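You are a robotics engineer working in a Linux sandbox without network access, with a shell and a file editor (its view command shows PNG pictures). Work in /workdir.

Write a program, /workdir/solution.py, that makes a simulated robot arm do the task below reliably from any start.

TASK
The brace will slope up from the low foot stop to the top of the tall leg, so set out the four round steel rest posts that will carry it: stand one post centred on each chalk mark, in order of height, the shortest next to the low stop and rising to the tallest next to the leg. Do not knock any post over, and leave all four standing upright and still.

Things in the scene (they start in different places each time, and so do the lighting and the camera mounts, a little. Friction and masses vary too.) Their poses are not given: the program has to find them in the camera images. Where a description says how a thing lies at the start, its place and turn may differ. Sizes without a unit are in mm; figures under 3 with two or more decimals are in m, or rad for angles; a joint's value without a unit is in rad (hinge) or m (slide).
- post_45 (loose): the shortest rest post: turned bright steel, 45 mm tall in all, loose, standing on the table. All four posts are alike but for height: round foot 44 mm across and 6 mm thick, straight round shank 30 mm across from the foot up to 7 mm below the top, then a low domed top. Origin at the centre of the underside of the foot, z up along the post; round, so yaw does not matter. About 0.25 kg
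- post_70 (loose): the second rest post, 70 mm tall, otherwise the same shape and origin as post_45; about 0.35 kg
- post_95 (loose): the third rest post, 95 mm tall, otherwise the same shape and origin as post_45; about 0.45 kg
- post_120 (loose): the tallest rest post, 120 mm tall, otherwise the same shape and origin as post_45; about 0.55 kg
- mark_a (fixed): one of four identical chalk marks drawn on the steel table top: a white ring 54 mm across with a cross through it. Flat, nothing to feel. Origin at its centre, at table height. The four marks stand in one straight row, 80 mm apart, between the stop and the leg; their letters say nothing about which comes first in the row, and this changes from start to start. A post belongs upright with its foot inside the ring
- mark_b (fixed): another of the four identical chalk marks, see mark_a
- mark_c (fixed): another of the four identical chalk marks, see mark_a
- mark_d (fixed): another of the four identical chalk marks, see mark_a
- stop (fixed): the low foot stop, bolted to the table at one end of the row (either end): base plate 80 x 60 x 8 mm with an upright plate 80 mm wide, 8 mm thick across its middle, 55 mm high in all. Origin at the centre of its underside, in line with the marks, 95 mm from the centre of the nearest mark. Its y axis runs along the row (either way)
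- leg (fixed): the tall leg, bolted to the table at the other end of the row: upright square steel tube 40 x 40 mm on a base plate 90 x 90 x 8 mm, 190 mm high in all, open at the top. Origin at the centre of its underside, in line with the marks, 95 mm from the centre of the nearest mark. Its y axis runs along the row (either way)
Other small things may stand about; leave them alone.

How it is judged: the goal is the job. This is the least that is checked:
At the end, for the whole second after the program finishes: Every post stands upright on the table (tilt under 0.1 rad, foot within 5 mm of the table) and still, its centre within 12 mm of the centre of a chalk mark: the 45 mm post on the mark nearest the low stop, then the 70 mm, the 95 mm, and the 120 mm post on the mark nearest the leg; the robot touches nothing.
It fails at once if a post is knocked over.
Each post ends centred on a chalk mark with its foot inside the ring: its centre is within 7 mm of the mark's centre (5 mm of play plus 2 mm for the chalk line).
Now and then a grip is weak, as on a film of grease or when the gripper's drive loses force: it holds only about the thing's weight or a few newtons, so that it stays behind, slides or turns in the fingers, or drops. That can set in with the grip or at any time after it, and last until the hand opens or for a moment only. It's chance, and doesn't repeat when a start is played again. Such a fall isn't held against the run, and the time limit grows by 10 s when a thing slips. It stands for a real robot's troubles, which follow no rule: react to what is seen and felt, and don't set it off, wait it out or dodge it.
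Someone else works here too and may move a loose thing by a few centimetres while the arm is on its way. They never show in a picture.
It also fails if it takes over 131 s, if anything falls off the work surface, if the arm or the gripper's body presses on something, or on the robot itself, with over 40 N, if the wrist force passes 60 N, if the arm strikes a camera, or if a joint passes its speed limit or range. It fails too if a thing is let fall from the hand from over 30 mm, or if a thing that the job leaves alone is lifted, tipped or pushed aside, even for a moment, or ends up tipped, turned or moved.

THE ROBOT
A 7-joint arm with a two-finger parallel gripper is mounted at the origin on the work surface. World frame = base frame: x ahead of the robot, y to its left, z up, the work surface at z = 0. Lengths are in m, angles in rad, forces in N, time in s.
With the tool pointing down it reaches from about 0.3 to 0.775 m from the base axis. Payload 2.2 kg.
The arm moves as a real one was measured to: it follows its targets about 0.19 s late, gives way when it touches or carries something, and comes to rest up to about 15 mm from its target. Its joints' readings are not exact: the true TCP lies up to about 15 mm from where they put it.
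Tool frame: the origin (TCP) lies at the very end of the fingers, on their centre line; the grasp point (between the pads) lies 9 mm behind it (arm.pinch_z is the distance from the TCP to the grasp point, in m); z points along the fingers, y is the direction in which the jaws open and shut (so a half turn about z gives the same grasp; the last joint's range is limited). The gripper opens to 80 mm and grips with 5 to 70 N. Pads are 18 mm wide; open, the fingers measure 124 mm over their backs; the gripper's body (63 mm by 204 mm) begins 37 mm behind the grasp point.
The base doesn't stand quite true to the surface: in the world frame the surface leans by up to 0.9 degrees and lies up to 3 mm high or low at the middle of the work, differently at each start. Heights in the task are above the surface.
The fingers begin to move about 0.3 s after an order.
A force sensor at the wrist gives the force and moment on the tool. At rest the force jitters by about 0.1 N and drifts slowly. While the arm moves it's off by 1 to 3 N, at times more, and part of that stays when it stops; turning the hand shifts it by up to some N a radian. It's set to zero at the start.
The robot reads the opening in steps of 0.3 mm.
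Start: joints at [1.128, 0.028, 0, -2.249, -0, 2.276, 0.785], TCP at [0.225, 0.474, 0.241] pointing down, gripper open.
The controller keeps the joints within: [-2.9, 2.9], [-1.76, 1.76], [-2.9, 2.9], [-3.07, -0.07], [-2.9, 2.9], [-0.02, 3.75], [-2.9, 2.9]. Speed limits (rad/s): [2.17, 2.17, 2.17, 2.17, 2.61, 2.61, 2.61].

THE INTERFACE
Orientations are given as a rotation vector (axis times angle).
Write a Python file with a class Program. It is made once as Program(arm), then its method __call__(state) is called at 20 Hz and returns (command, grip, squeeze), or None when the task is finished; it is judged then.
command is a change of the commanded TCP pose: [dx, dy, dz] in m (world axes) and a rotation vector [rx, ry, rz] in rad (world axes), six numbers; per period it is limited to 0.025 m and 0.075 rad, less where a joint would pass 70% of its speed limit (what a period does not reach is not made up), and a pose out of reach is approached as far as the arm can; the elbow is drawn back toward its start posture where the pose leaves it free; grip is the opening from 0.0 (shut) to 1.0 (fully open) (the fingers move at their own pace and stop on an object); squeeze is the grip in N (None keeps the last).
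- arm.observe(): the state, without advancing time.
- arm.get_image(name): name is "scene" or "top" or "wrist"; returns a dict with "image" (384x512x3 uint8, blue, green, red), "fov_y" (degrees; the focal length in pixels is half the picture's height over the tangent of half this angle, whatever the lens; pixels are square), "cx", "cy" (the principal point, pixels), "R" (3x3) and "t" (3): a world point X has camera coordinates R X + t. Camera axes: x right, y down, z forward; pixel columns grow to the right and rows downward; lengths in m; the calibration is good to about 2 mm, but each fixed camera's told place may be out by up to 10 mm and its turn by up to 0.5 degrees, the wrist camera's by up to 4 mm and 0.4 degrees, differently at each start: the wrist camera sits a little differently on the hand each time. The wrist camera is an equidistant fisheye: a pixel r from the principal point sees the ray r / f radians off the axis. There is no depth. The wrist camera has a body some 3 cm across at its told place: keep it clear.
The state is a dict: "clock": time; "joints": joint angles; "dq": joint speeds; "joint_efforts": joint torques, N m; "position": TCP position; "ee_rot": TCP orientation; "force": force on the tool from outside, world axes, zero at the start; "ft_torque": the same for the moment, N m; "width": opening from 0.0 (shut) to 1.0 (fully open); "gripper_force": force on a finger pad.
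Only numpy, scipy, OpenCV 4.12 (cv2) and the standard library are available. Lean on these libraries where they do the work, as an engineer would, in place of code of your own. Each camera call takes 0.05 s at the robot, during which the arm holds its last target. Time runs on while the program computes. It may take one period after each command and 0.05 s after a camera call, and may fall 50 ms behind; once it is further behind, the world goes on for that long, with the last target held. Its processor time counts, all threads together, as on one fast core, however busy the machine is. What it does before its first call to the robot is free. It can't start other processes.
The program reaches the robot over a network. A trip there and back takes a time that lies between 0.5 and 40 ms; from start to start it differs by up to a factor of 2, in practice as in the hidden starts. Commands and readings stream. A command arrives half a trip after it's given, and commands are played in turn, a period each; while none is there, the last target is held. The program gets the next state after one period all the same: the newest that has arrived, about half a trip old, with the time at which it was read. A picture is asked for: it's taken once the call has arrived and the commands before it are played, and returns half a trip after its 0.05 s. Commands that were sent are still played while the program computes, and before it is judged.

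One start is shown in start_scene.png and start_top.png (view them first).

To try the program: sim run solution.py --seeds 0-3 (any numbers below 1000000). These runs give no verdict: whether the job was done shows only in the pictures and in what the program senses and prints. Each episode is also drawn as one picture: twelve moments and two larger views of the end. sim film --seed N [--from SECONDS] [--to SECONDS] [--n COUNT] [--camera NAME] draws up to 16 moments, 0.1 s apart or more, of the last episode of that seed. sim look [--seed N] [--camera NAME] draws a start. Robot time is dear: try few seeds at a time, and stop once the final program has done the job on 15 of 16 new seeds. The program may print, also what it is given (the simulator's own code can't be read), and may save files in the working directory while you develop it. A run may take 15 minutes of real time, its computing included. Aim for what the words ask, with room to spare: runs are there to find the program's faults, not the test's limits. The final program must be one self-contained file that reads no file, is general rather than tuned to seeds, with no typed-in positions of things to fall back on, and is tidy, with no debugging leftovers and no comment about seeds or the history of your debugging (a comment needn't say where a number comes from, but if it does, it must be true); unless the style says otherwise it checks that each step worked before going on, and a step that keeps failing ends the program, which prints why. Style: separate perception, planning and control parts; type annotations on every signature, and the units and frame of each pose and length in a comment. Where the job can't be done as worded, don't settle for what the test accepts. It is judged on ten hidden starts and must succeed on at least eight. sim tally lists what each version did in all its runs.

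View /workdir/start_scene.png

View /workdir/start_top.png

```bash
cd /workdir; ls -la; sim --help; sim run --help; sim look --help; sim film --help; python3 -V; nproc
```

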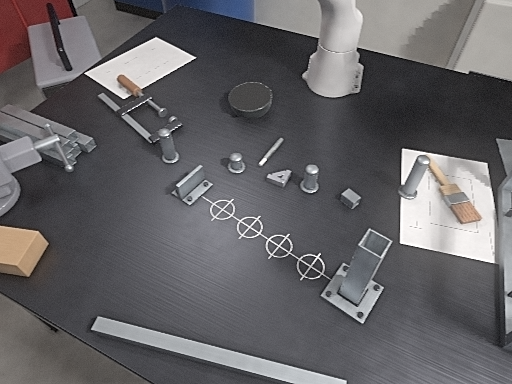

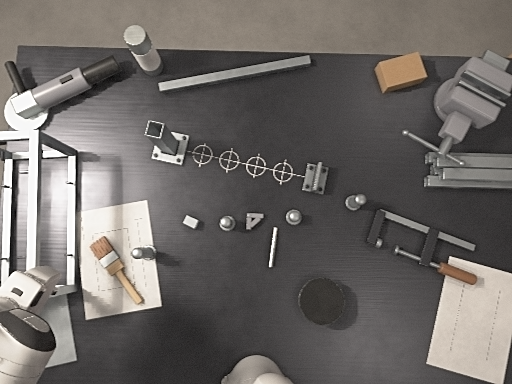

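```text
total 580
drwxr-xr-x  3 agent agent   4096 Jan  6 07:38 .
drwxr-xr-x 23 root  root    4096 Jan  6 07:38 ..
drwxr-xr-x  2 agent agent   4096 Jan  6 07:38 pics
-rw-r--r--  1 agent agent 299236 Jan  1  1970 start_scene.png
-rw-r--r--  1 agent agent 278312 Jan  1  1970 start_top.png
usage: sim [-h] {run,look,film,tally} ...

positional arguments:
  {run,look,film,tally}

options:
  -h, --help            show this help message and exit
usage: sim run [-h] [--seeds SEEDS] [--film] program

positional arguments:
  program

options:
  -h, --help     show this help message and exit
  --seeds SEEDS
  --film
usage: sim look [-h] [--seed SEED] [--camera CAMERA]

options:
  -h, --help       show this help message and exit
  --seed SEED
  --camera CAMERA
usage: sim film [-h] [--seed SEED] [--from START] [--to STOP] [--n N]
                [--camera CAMERA]

options:
  -h, --help       show this help message and exit
  --seed SEED
  --from START
  --to STOP
  --n N
  --camera CAMERA
Python 3.13.15
4
```

```bash
cd /workdir; for s in 0 1 2 3 4 5; do sim look --seed $s --camera top; done; sim look --seed 0 --camera wrist; sim look --seed 1; ls pics; python3 -c "import cv2,scipy,numpy;print(cv2.__version__,scipy.__version__,numpy.__version__)"; pip list 2>/dev/null; sim tally
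```

```text
picture: /workdir/pics/look_1.png
picture: /workdir/pics/look_2.png
picture: /workdir/pics/look_3.png
picture: /workdir/pics/look_4.png
picture: /workdir/pics/look_5.png
picture: /workdir/pics/look_6.png
picture: /workdir/pics/look_7.png
picture: /workdir/pics/look_8.png
look_1.png
look_2.png
look_3.png
look_4.png
look_5.png
look_6.png
look_7.png
look_8.png
4.12.0 1.16.1 2.3.5
no runs yet
```

```bash
cd /workdir; python3 -c "
import cv2,numpy as np
I=[cv2.imread(f'pics/look_{i}.png') for i in range(1,9)]
print([i.shape for i in I])
cv2.imwrite('m.png',np.vstack([np.hstack(I[0:3]),np.hstack(I[3:6])]))
"
```

View /workdir/m.png

View /workdir/pics/look_7.png

View /workdir/pics/look_8.png

```text
[(384, 512, 3), (384, 512, 3), (384, 512, 3), (384, 512, 3), (384, 512, 3), (384, 512, 3), (384, 512, 3), (384, 512, 3)]
```

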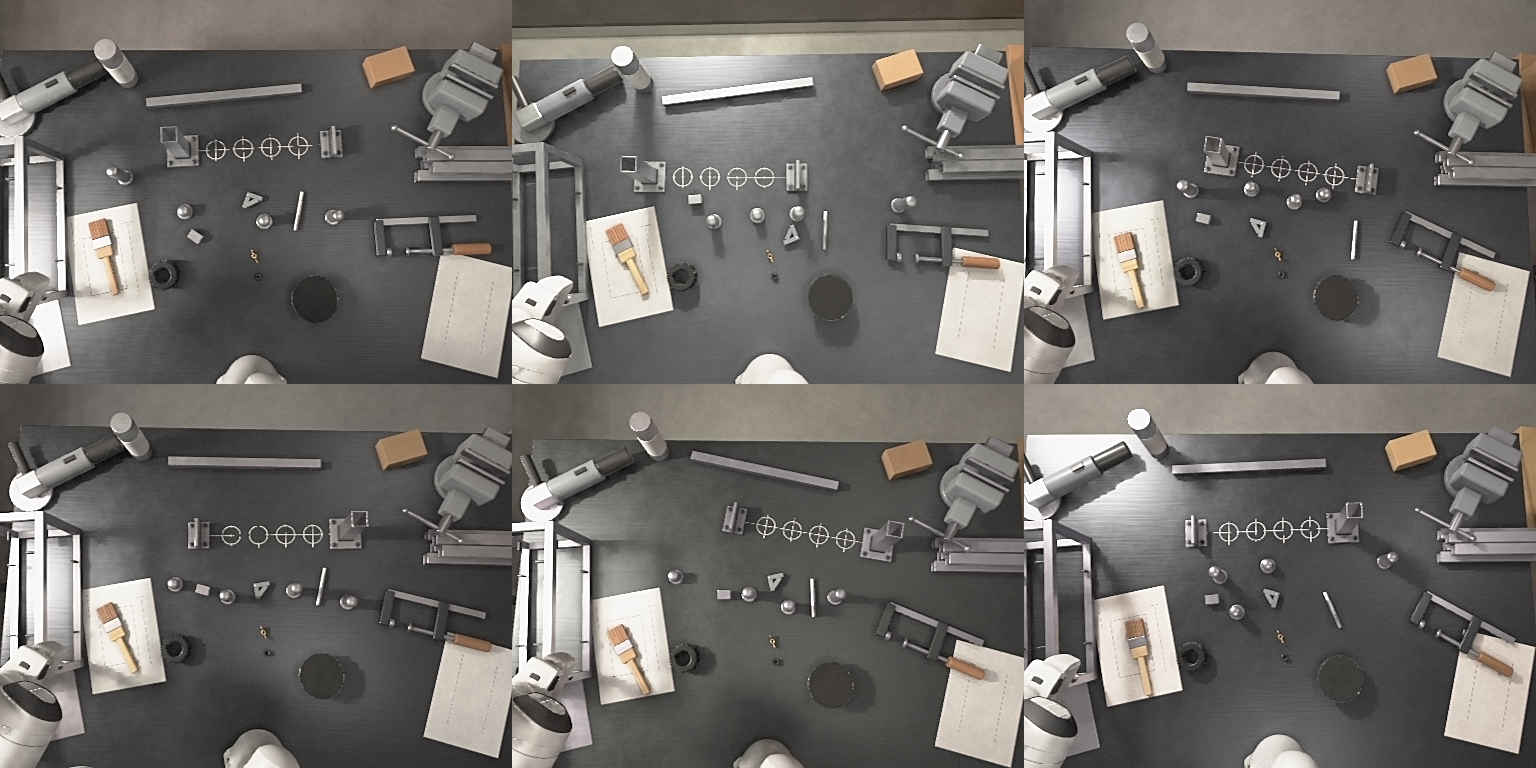

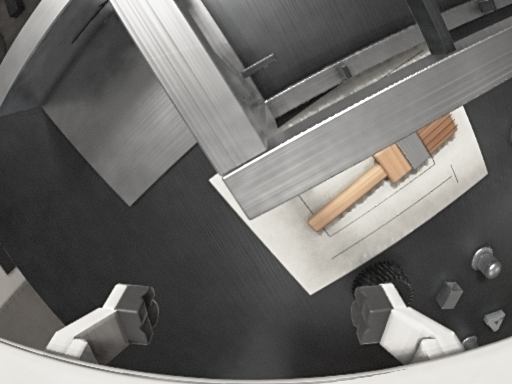

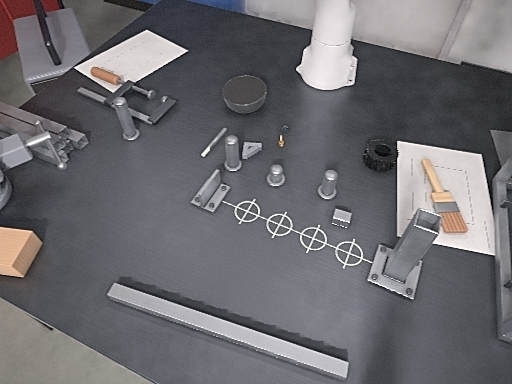

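```bash
cd /workdir; mkdir -p data; cat > collect.py <<'E'
import numpy as np, pickle, time, os
from scipy.spatial.transform import Rotation as Ro
class Program:
    def __init__(s, arm):
        s.arm=arm; s.log=[]; s.shots=[]; s.g=s.run(); s.st=arm.observe()
        print(s.st, arm.pinch_z, [a for a in dir(arm) if not a.startswith('_')])
        s.p=np.array(s.st['position']); s.R=Ro.from_rotvec(s.st['ee_rot'])
    def shot(s,n):
        im=s.arm.get_image(n); s.shots.append((n,im,s.arm.observe()))
    def move(s,p,R,T):
        p0,R0=s.p.copy(),s.R; rv=(R*R0.inv()).as_rotvec(); n=int(T*20)
        for i in range(1,n+1):
            u=i/n; u=u**3*(10-15*u+6*u*u)
            q=p0+(np.array(p)-p0)*u; Q=Ro.from_rotvec(rv*u)*R0
            c=np.r_[q-s.p,(Q*s.R.inv()).as_rotvec()]; s.p,s.R=q,Q
            yield c
        for i in range(20): yield np.zeros(6)
    def run(s):
        for n in ('scene','top','wrist'): s.shot(n)
        D=lambda a: Ro.from_euler('z',a)*Ro.from_euler('x',np.pi)
        yield from s.move([0.25,0.45,0.33],s.R,1)
        for p,a in (([0.42,0.2,0.28],0),([0.42,0.0,0.28],0),([0.42,-0.2,0.28],0),([0.55,0,0.28],0),([0.5,0,0.2],0),([0.5,0,0.26],1.57)):
            yield from s.move(p,D(a),2)
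            for n in ('scene','top','wrist'): s.shot(n)
        pickle.dump((s.shots,s.log),open(f'data/c_{time.time():.0f}_{os.getpid()}.pkl','wb'))
    def __call__(s,st):
        s.st=st; s.log.append((st,s.p.copy(),s.R.as_rotvec()))
        c=next(s.g,None)
        return None if c is None else (c,1.0,None)
E
time sim run collect.py --seeds 0-1; ls data
```

```text
seed 0: ran (22.61 s)
  peaks (forces smoothed over 0.04 s; joint_speed as a share of its limit): {'wrist_N': 0.94, 'joint_speed': 0.55}
  printed:
    {'clock': 0.0, 'joints': array([ 1.12789668e+00,  2.66738846e-02, -1.11938651e-03, -2.24811144e+00,
           -5.60088391e-08,  2.27646139e+00,  7.85406410e-01]), 'dq': array([-0.0028478 , -0.00071569, -0.00237295, -0.00109183,  0.00080321,
            0.00391364,  0.0004614 ]), 'joint_efforts': array([  0.03354036, -29.05097947,   0.13279095,  20.5867098 ,
             0.46399027,   2.19040155,  -0.05233413]), 'position': array([0.22568895, 0.47442996, 0.24197285]), 'ee_rot': array([-2.65533170e+00, -1.67730387e+00, -2.25033634e-03]), 'force': array([0., 0., 0.]), 'ft_torque': array([-0.00190081, -0.00122952, -0.00285913]), 'gripper_force': 0.0, 'width': 0.9994285714285716} 0.0088 ['PlanningError', 'get_image', 'observe', 'pinch_z']
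seed 1: ran (22.6 s)
  peaks (forces smoothed over 0.04 s; joint_speed as a share of its limit): {'wrist_N': 0.92, 'joint_speed': 0.55}
  printed:
    {'clock': 0.0, 'joints': array([ 1.12790091e+00,  2.66866609e-02, -1.13345839e-03, -2.24811327e+00,
            1.08603041e-06,  2.27647613e+00,  7.85398238e-01]), 'dq': array([-0.00244975,  0.00026066,  0.00281147,  0.00243149,  0.00146862,
            0.00191453,  0.00121351]), 'joint_efforts': array([ -0.18750552, -28.74287043,  -0.07738092,  20.73727638,
             0.47949681,   2.21796071,  -0.05293658]), 'position': array([0.22569411, 0.47442898, 0.24196665]), 'ee_rot': array([-2.65533331e+00, -1.67730043e+00, -2.25013278e-03]), 'force': array([0., 0., 0.]), 'ft_torque': array([ 0.00282141, -0.00645526,  0.00190986]), 'gripper_force': 0.0, 'width': 0.9994285714285716} 0.0088 ['PlanningError', 'get_image', 'observe', 'pinch_z']
seed 0 drawn, picture: /workdir/pics/film_2_0.png
seed 1 drawn, picture: /workdir/pics/film_2_1.png
2 run
c_1799221177_1314.pkl
c_1799221177_1315.pkl

real	0m21.475s
user	0m0.016s
sys	0m0.012s
```

```bash
cd /workdir; cat > v.py <<'E'
import pickle,sys,cv2,numpy as np
from scipy.spatial.transform import Rotation as Ro
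np.set_printoptions(precision=4,suppress=True,linewidth=160)
sh,log=pickle.load(open(sys.argv[1],'rb'))
W=[]
for i,(n,im,st) in enumerate(sh):
    R,t=np.array(im['R']),np.array(im['t']); C=-R.T@t
    if n=='wrist':
        E=Ro.from_rotvec(st['ee_rot']).as_matrix()
        print(n,im['fov_y'],im['cx'],im['cy'],'C',C,'in tool',E.T@(C-st['position']),'tcp',st['position'],st['force']); W.append(im['image'])
        if len(W)<3: print(E.T@R.T)
    elif i<3: print(n,im['fov_y'],im['cx'],im['cy'],C,R, im.keys())
cv2.imwrite(sys.argv[2],np.vstack([np.hstack(W[1:4]),np.hstack(W[4:7])]))
for st,p,r in log[::10]: print(round(st['clock'],2),p,(st['position']-p)*1000,(Ro.from_rotvec(st['ee_rot'])*Ro.from_rotvec(r).inv()).as_rotvec(),st['force'])
E
python3 v.py data/c_*1314.pkl m.png;python3 v.py data/c_*1315.pkl m2.png | head -22
```

View /workdir/m.png

View /workdir/pics/film_2_0.png

```text
scene 54.69867539518267 255.95643184055126 187.4235027087453 [0.9929 0.2339 0.7372] [[-0.4688  0.8831  0.0179]
 [ 0.6975  0.3826 -0.6059]
 [-0.5419 -0.2715 -0.7953]] dict_keys(['image', 'fov_y', 'cx', 'cy', 'R', 't'])
top 50.18486732827798 258.90350684885703 187.62704105355093 [ 0.3829 -0.0278  1.1712] [[-0.0102 -0.9999 -0.0067]
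 [-0.9915  0.011  -0.1299]
 [ 0.13    0.0053 -0.9915]] dict_keys(['image', 'fov_y', 'cx', 'cy', 'R', 't'])
wrist 64.48813650775033 257.8190999420033 193.13808169653984 C [0.2617 0.5435 0.3347] in tool [ 0.078   0.0029 -0.0926] tcp [0.2257 0.4744 0.242 ] [0.0844 0.1215 0.0595]
[[ 0.0006 -0.9327 -0.3607]
 [ 1.      0.0008 -0.0004]
 [ 0.0007 -0.3607  0.9327]]
wrist 64.48813650775033 257.8190999420033 193.13808169653984 C [0.4989 0.1967 0.3747] in tool [ 0.0779  0.0028 -0.0926] tcp [0.4197 0.198  0.2831] [ 1.0721 -0.8778 -0.1366]
[[ 0.0007 -0.9326 -0.3608]
 [ 1.      0.0011 -0.0007]
 [ 0.001  -0.3608  0.9326]]
wrist 64.48813650775033 257.8190999420033 193.13808169653984 C [ 0.5029 -0.0037  0.371 ] in tool [ 0.078   0.0028 -0.0926] tcp [ 0.4231 -0.0022  0.2799] [ 1.147  -0.72    0.1894]
wrist 64.48813650775033 257.8190999420033 193.13808169653984 C [ 0.4943 -0.201   0.3722] in tool [ 0.078   0.0028 -0.0926] tcp [ 0.415  -0.199   0.2807] [ 0.9573 -1.0189 -0.0216]
wrist 64.48813650775033 257.8190999420033 193.13808169653984 C [ 0.6254 -0.0038  0.3728] in tool [ 0.078   0.0029 -0.0926] tcp [ 0.5489 -0.0033  0.279 ] [ 0.7101 -0.9782 -0.0116]
wrist 64.48813650775033 257.8190999420033 193.13808169653984 C [ 0.5818 -0.0041  0.2911] in tool [ 0.078   0.0029 -0.0926] tcp [ 0.5022 -0.0034  0.1998] [ 1.0497 -0.8844  0.112 ]
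wrist 64.48813650775033 257.8190999420033 193.13808169653984 C [0.5063 0.0771 0.3461] in tool [ 0.078   0.0029 -0.0926] tcp [ 0.5042 -0.0019  0.2544] [-0.5947 -0.0886 -0.411 ]
0.0 [0.2257 0.4744 0.242 ] [0. 0. 0.] [0. 0. 0.] [0. 0. 0.]
0.68 [0.2378 0.4622 0.286 ] [ -7.4791  11.2185 -35.9362] [ 0.0046 -0.0023 -0.0069] [-0.9918  0.4208 -0.979 ]
1.18 [0.25 0.45 0.33] [ 0.2886  5.1982 -7.4801] [ 0.0137 -0.0042 -0.0125] [ 0.3511 -0.3561  0.8085]
1.68 [0.25 0.45 0.33] [ 0.8514  3.1648 -1.8154] [ 0.0157 -0.0049 -0.0116] [-0.1739  0.3518 -0.0712]
2.18 [0.25 0.45 0.33] [ 0.975   3.0966 -1.8123] [ 0.0157 -0.0049 -0.0115] [-0.1402  0.3389 -0.023 ]
2.68 [0.2676 0.4241 0.3248] [-9.6523 24.203   2.5699] [ 0.0133 -0.0047  0.0867] [-0.6023  0.547  -0.1095]
3.18 [0.335 0.325 0.305] [-22.8927  48.9643   6.9053] [-0.0083  0.0226  0.2118] [ 0.0703 -0.2398 -0.4032]
3.68 [0.4024 0.2259 0.2852] [-15.7991  31.6385   5.3776] [-0.0014  0.0245  0.1636] [ 1.213  -1.0098 -0.0858]
4.18 [0.42 0.2  0.28] [-2.0783  0.7918  3.7589] [0.0057 0.0195 0.0286] [ 1.169  -1.4914 -0.2769]
4.68 [0.42 0.2  0.28] [-0.8028 -1.0712  3.0026] [0.0008 0.0172 0.0139] [ 0.6377 -1.0197  0.0919]
5.18 [0.42 0.2  0.28] [-0.4202 -1.836   3.1383] [-0.0044  0.0145  0.0126] [ 0.9196 -0.859  -0.2721]
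5.87 [0.42   0.1793 0.28  ] [ 0.8256 13.824   2.0065] [-0.0087  0.0152  0.002 ] [ 1.0702 -0.7101  0.1683]
6.37 [0.42 0.1  0.28] [ 6.126  38.1422 -2.6657] [-0.0063  0.0272 -0.0142] [ 0.7602 -0.9648 -0.2077]
6.87 [0.42   0.0207 0.28  ] [ 5.7001 25.9974 -1.2786] [ 0.0006  0.0228 -0.0167] [ 0.9716 -0.9755  0.5676]
7.37 [0.42 0.   0.28] [ 4.1889  2.6768 -1.0059] [ 0.0043  0.021  -0.0147] [ 1.0401 -1.0368 -0.1738]
7.87 [0.42 0.   0.28] [ 3.677  -0.1424 -0.6148] [-0.0067  0.0199 -0.0087] [ 1.2425 -0.7283 -0.0664]
8.37 [0.42 0.   0.28] [ 3.2715 -2.0333 -0.2162] [-0.0177  0.019  -0.005 ] [ 1.0125 -0.9993 -0.0879]
9.06 [ 0.42   -0.0207  0.28  ] [ 2.9449 12.5904  0.0052] [-0.019   0.0191 -0.0039] [ 0.4652 -0.6622 -0.0971]
9.56 [ 0.42 -0.1   0.28] [-0.8107 35.7685 -0.4523] [-0.0052  0.0166 -0.0083] [ 1.3657 -0.6734 -0.148 ]
10.06 [ 0.42   -0.1793  0.28  ] [-6.1898 29.0822  1.9256] [ 0.0086  0.0036 -0.0118] [ 1.3417 -0.2412  0.0711]
10.56 [ 0.42 -0.2   0.28] [-5.3781  3.6962  0.6297] [-0.0022  0.0102 -0.0074] [ 0.8822 -1.0771  0.0855]
11.06 [ 0.42 -0.2   0.28] [-4.7982  1.3182  0.6007] [-0.0104  0.0142 -0.0033] [ 1.124  -0.999  -0.0476]
11.56 [ 0.42 -0.2   0.28] [-4.9763  1.0851  0.7052] [-0.0108  0.0147 -0.0033] [ 0.8309 -0.9342  0.0428]
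12.25 [ 0.4335 -0.1793  0.28  ] [-15.1266 -13.7291   0.8708] [-0.0091  0.0138  0.0039] [ 0.6793 -0.7521 -0.0277]
12.75 [ 0.485 -0.1    0.28 ] [-30.7587 -37.1101   2.1034] [-0.0108  0.0087  0.0196] [-0.0361 -1.3913  0.6194]
13.25 [ 0.5365 -0.0207  0.28  ] [-23.8568 -27.3431   2.079 ] [-0.0159 -0.0045  0.0219] [ 1.0519 -0.4238 -0.1139]
13.75 [0.55 0.   0.28] [-3.8798 -5.0926 -0.7798] [-0.0096 -0.0148  0.0187] [ 1.1204 -0.5167 -0.0316]
14.25 [0.55 0.   0.28] [-1.0994 -3.2757 -1.0214] [-0.0089 -0.0158  0.0181] [ 0.7105 -0.7013  0.2427]
14.75 [0.55 0.   0.28] [-1.0991 -3.2663 -1.0367] [-0.0094 -0.0158  0.0181] [ 0.6352 -0.8629  0.1202]
15.44 [0.5448 0.     0.2717] [ 3.9905 -3.3174  6.379 ] [-0.0096 -0.0142  0.018 ] [ 0.6782 -0.8695  0.1902]
15.94 [0.525 0.    0.24 ] [10.8041 -3.4122 16.2639] [-0.0092  0.0129  0.018 ] [ 1.1964 -0.4553 -0.0429]
16.44 [0.5052 0.     0.2083] [ 9.3487 -3.3315  9.969 ] [-0.0085  0.0163  0.0185] [ 0.4985 -1.2659 -0.2937]
16.94 [0.5 0.  0.2] [ 2.6376 -3.3746  0.4443] [-0.0082  0.0176  0.0186] [ 0.8654 -1.1113 -0.2949]
17.44 [0.5 0.  0.2] [ 2.2373 -3.4264 -0.1657] [-0.0083  0.0175  0.0185] [ 1.0315 -1.0345  0.0292]
17.94 [0.5 0.  0.2] [ 2.2383 -3.4407 -0.1654] [-0.0085  0.0175  0.0185] [ 1.037  -1.0917 -0.0153]
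18.62 [0.5    0.     0.2062] [ 2.2499 -1.9119 -6.3603] [-0.0098  0.0168 -0.1138] [ 0.6477 -0.3524 -0.6878]
19.12 [0.5  0.   0.23] [  5.2878  -1.7499 -16.6695] [-0.0085 -0.0093 -0.2894] [ 0.2618 -0.8938  0.2149]
19.62 [0.5    0.     0.2538] [  4.5294  -2.1733 -13.2137] [-0.0098 -0.0154 -0.2274] [-0.0892  0.6379 -0.0487]
20.12 [0.5  0.   0.26] [ 4.3281 -2.0351 -5.9562] [-0.0113 -0.0163 -0.035 ] [-0.6786  0.0605  0.1092]
20.62 [0.5  0.   0.26] [ 4.2453 -1.852  -5.6243] [-0.0115 -0.016  -0.0084] [-0.536   0.181  -0.2452]
21.12 [0.5  0.   0.26] [ 4.2431 -1.8503 -5.6237] [-0.0115 -0.016  -0.0081] [-0.6336 -0.0788 -0.1875]
scene 54.69867539518267 255.95643184055126 187.4235027087453 [1.0058 0.2204 0.6841] [[-0.4213  0.9068  0.012 ]
 [ 0.7043  0.3355 -0.6257]
 [-0.5714 -0.2551 -0.78  ]] dict_keys(['image', 'fov_y', 'cx', 'cy', 'R', 't'])
top 50.18486732827798 258.90350684885703 187.62704105355093 [ 0.3749 -0.0049  1.1883] [[-0.0199 -0.9998 -0.0051]
 [-0.9917  0.0204 -0.1272]
 [ 0.1273  0.0025 -0.9919]] dict_keys(['image', 'fov_y', 'cx', 'cy', 'R', 't'])
wrist 64.48813650775033 257.8190999420033 193.13808169653984 C [0.2617 0.5435 0.3347] in tool [ 0.078   0.0029 -0.0926] tcp [0.2257 0.4744 0.242 ] [0.0641 0.0823 0.0832]
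[[ 0.0006 -0.9327 -0.3607]
 [ 1.      0.0008 -0.0004]
 [ 0.0007 -0.3607  0.9327]]
wrist 64.48813650775033 257.8190999420033 193.13808169653984 C [0.4989 0.1967 0.3747] in tool [ 0.0779  0.0028 -0.0926] tcp [0.4197 0.198  0.2831] [-0.8775  0.2225  0.3451]
[[ 0.0007 -0.9326 -0.3609]
 [ 1.      0.0011 -0.0007]
 [ 0.001  -0.3608  0.9326]]
wrist 64.48813650775033 257.8190999420033 193.13808169653984 C [ 0.5028 -0.0037  0.371 ] in tool [ 0.078   0.0028 -0.0926] tcp [ 0.4231 -0.0022  0.2799] [-0.8103  0.2242  0.347 ]
wrist 64.48813650775033 257.8190999420033 193.13808169653984 C [ 0.4943 -0.201   0.3722] in tool [ 0.078   0.0028 -0.0926] tcp [ 0.415  -0.199   0.2807] [-0.6516  0.0295 -0.2474]
wrist 64.48813650775033 257.8190999420033 193.13808169653984 C [ 0.6254 -0.0038  0.3728] in tool [ 0.078   0.0029 -0.0926] tcp [ 0.5489 -0.0033  0.279 ] [-0.9403  0.2985 -0.1876]
wrist 64.48813650775033 257.8190999420033 193.13808169653984 C [ 0.5818 -0.004   0.2911] in tool [ 0.078   0.0029 -0.0926] tcp [ 0.5022 -0.0034  0.1998] [-0.8133  0.16    0.1699]
wrist 64.48813650775033 257.8190999420033 193.13808169653984 C [0.5063 0.0771 0.3461] in tool [ 0.078   0.0029 -0.0926] tcp [ 0.5042 -0.0018  0.2544] [ 0.2145  0.2673 -0.1181]
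0.0 [0.2257 0.4744 0.242 ] [0. 0. 0.] [0. 0. 0.] [0. 0. 0.]
0.68 [0.2378 0.4622 0.286 ] [ -7.4762  11.2046 -35.9344] [ 0.0046 -0.0023 -0.007 ] [-0.0256  0.6955 -1.4167]
1.18 [0.25 0.45 0.33] [ 0.2821  5.1893 -7.4657] [ 0.0137 -0.0042 -0.0125] [-0.1149  0.0385  0.783 ]
```

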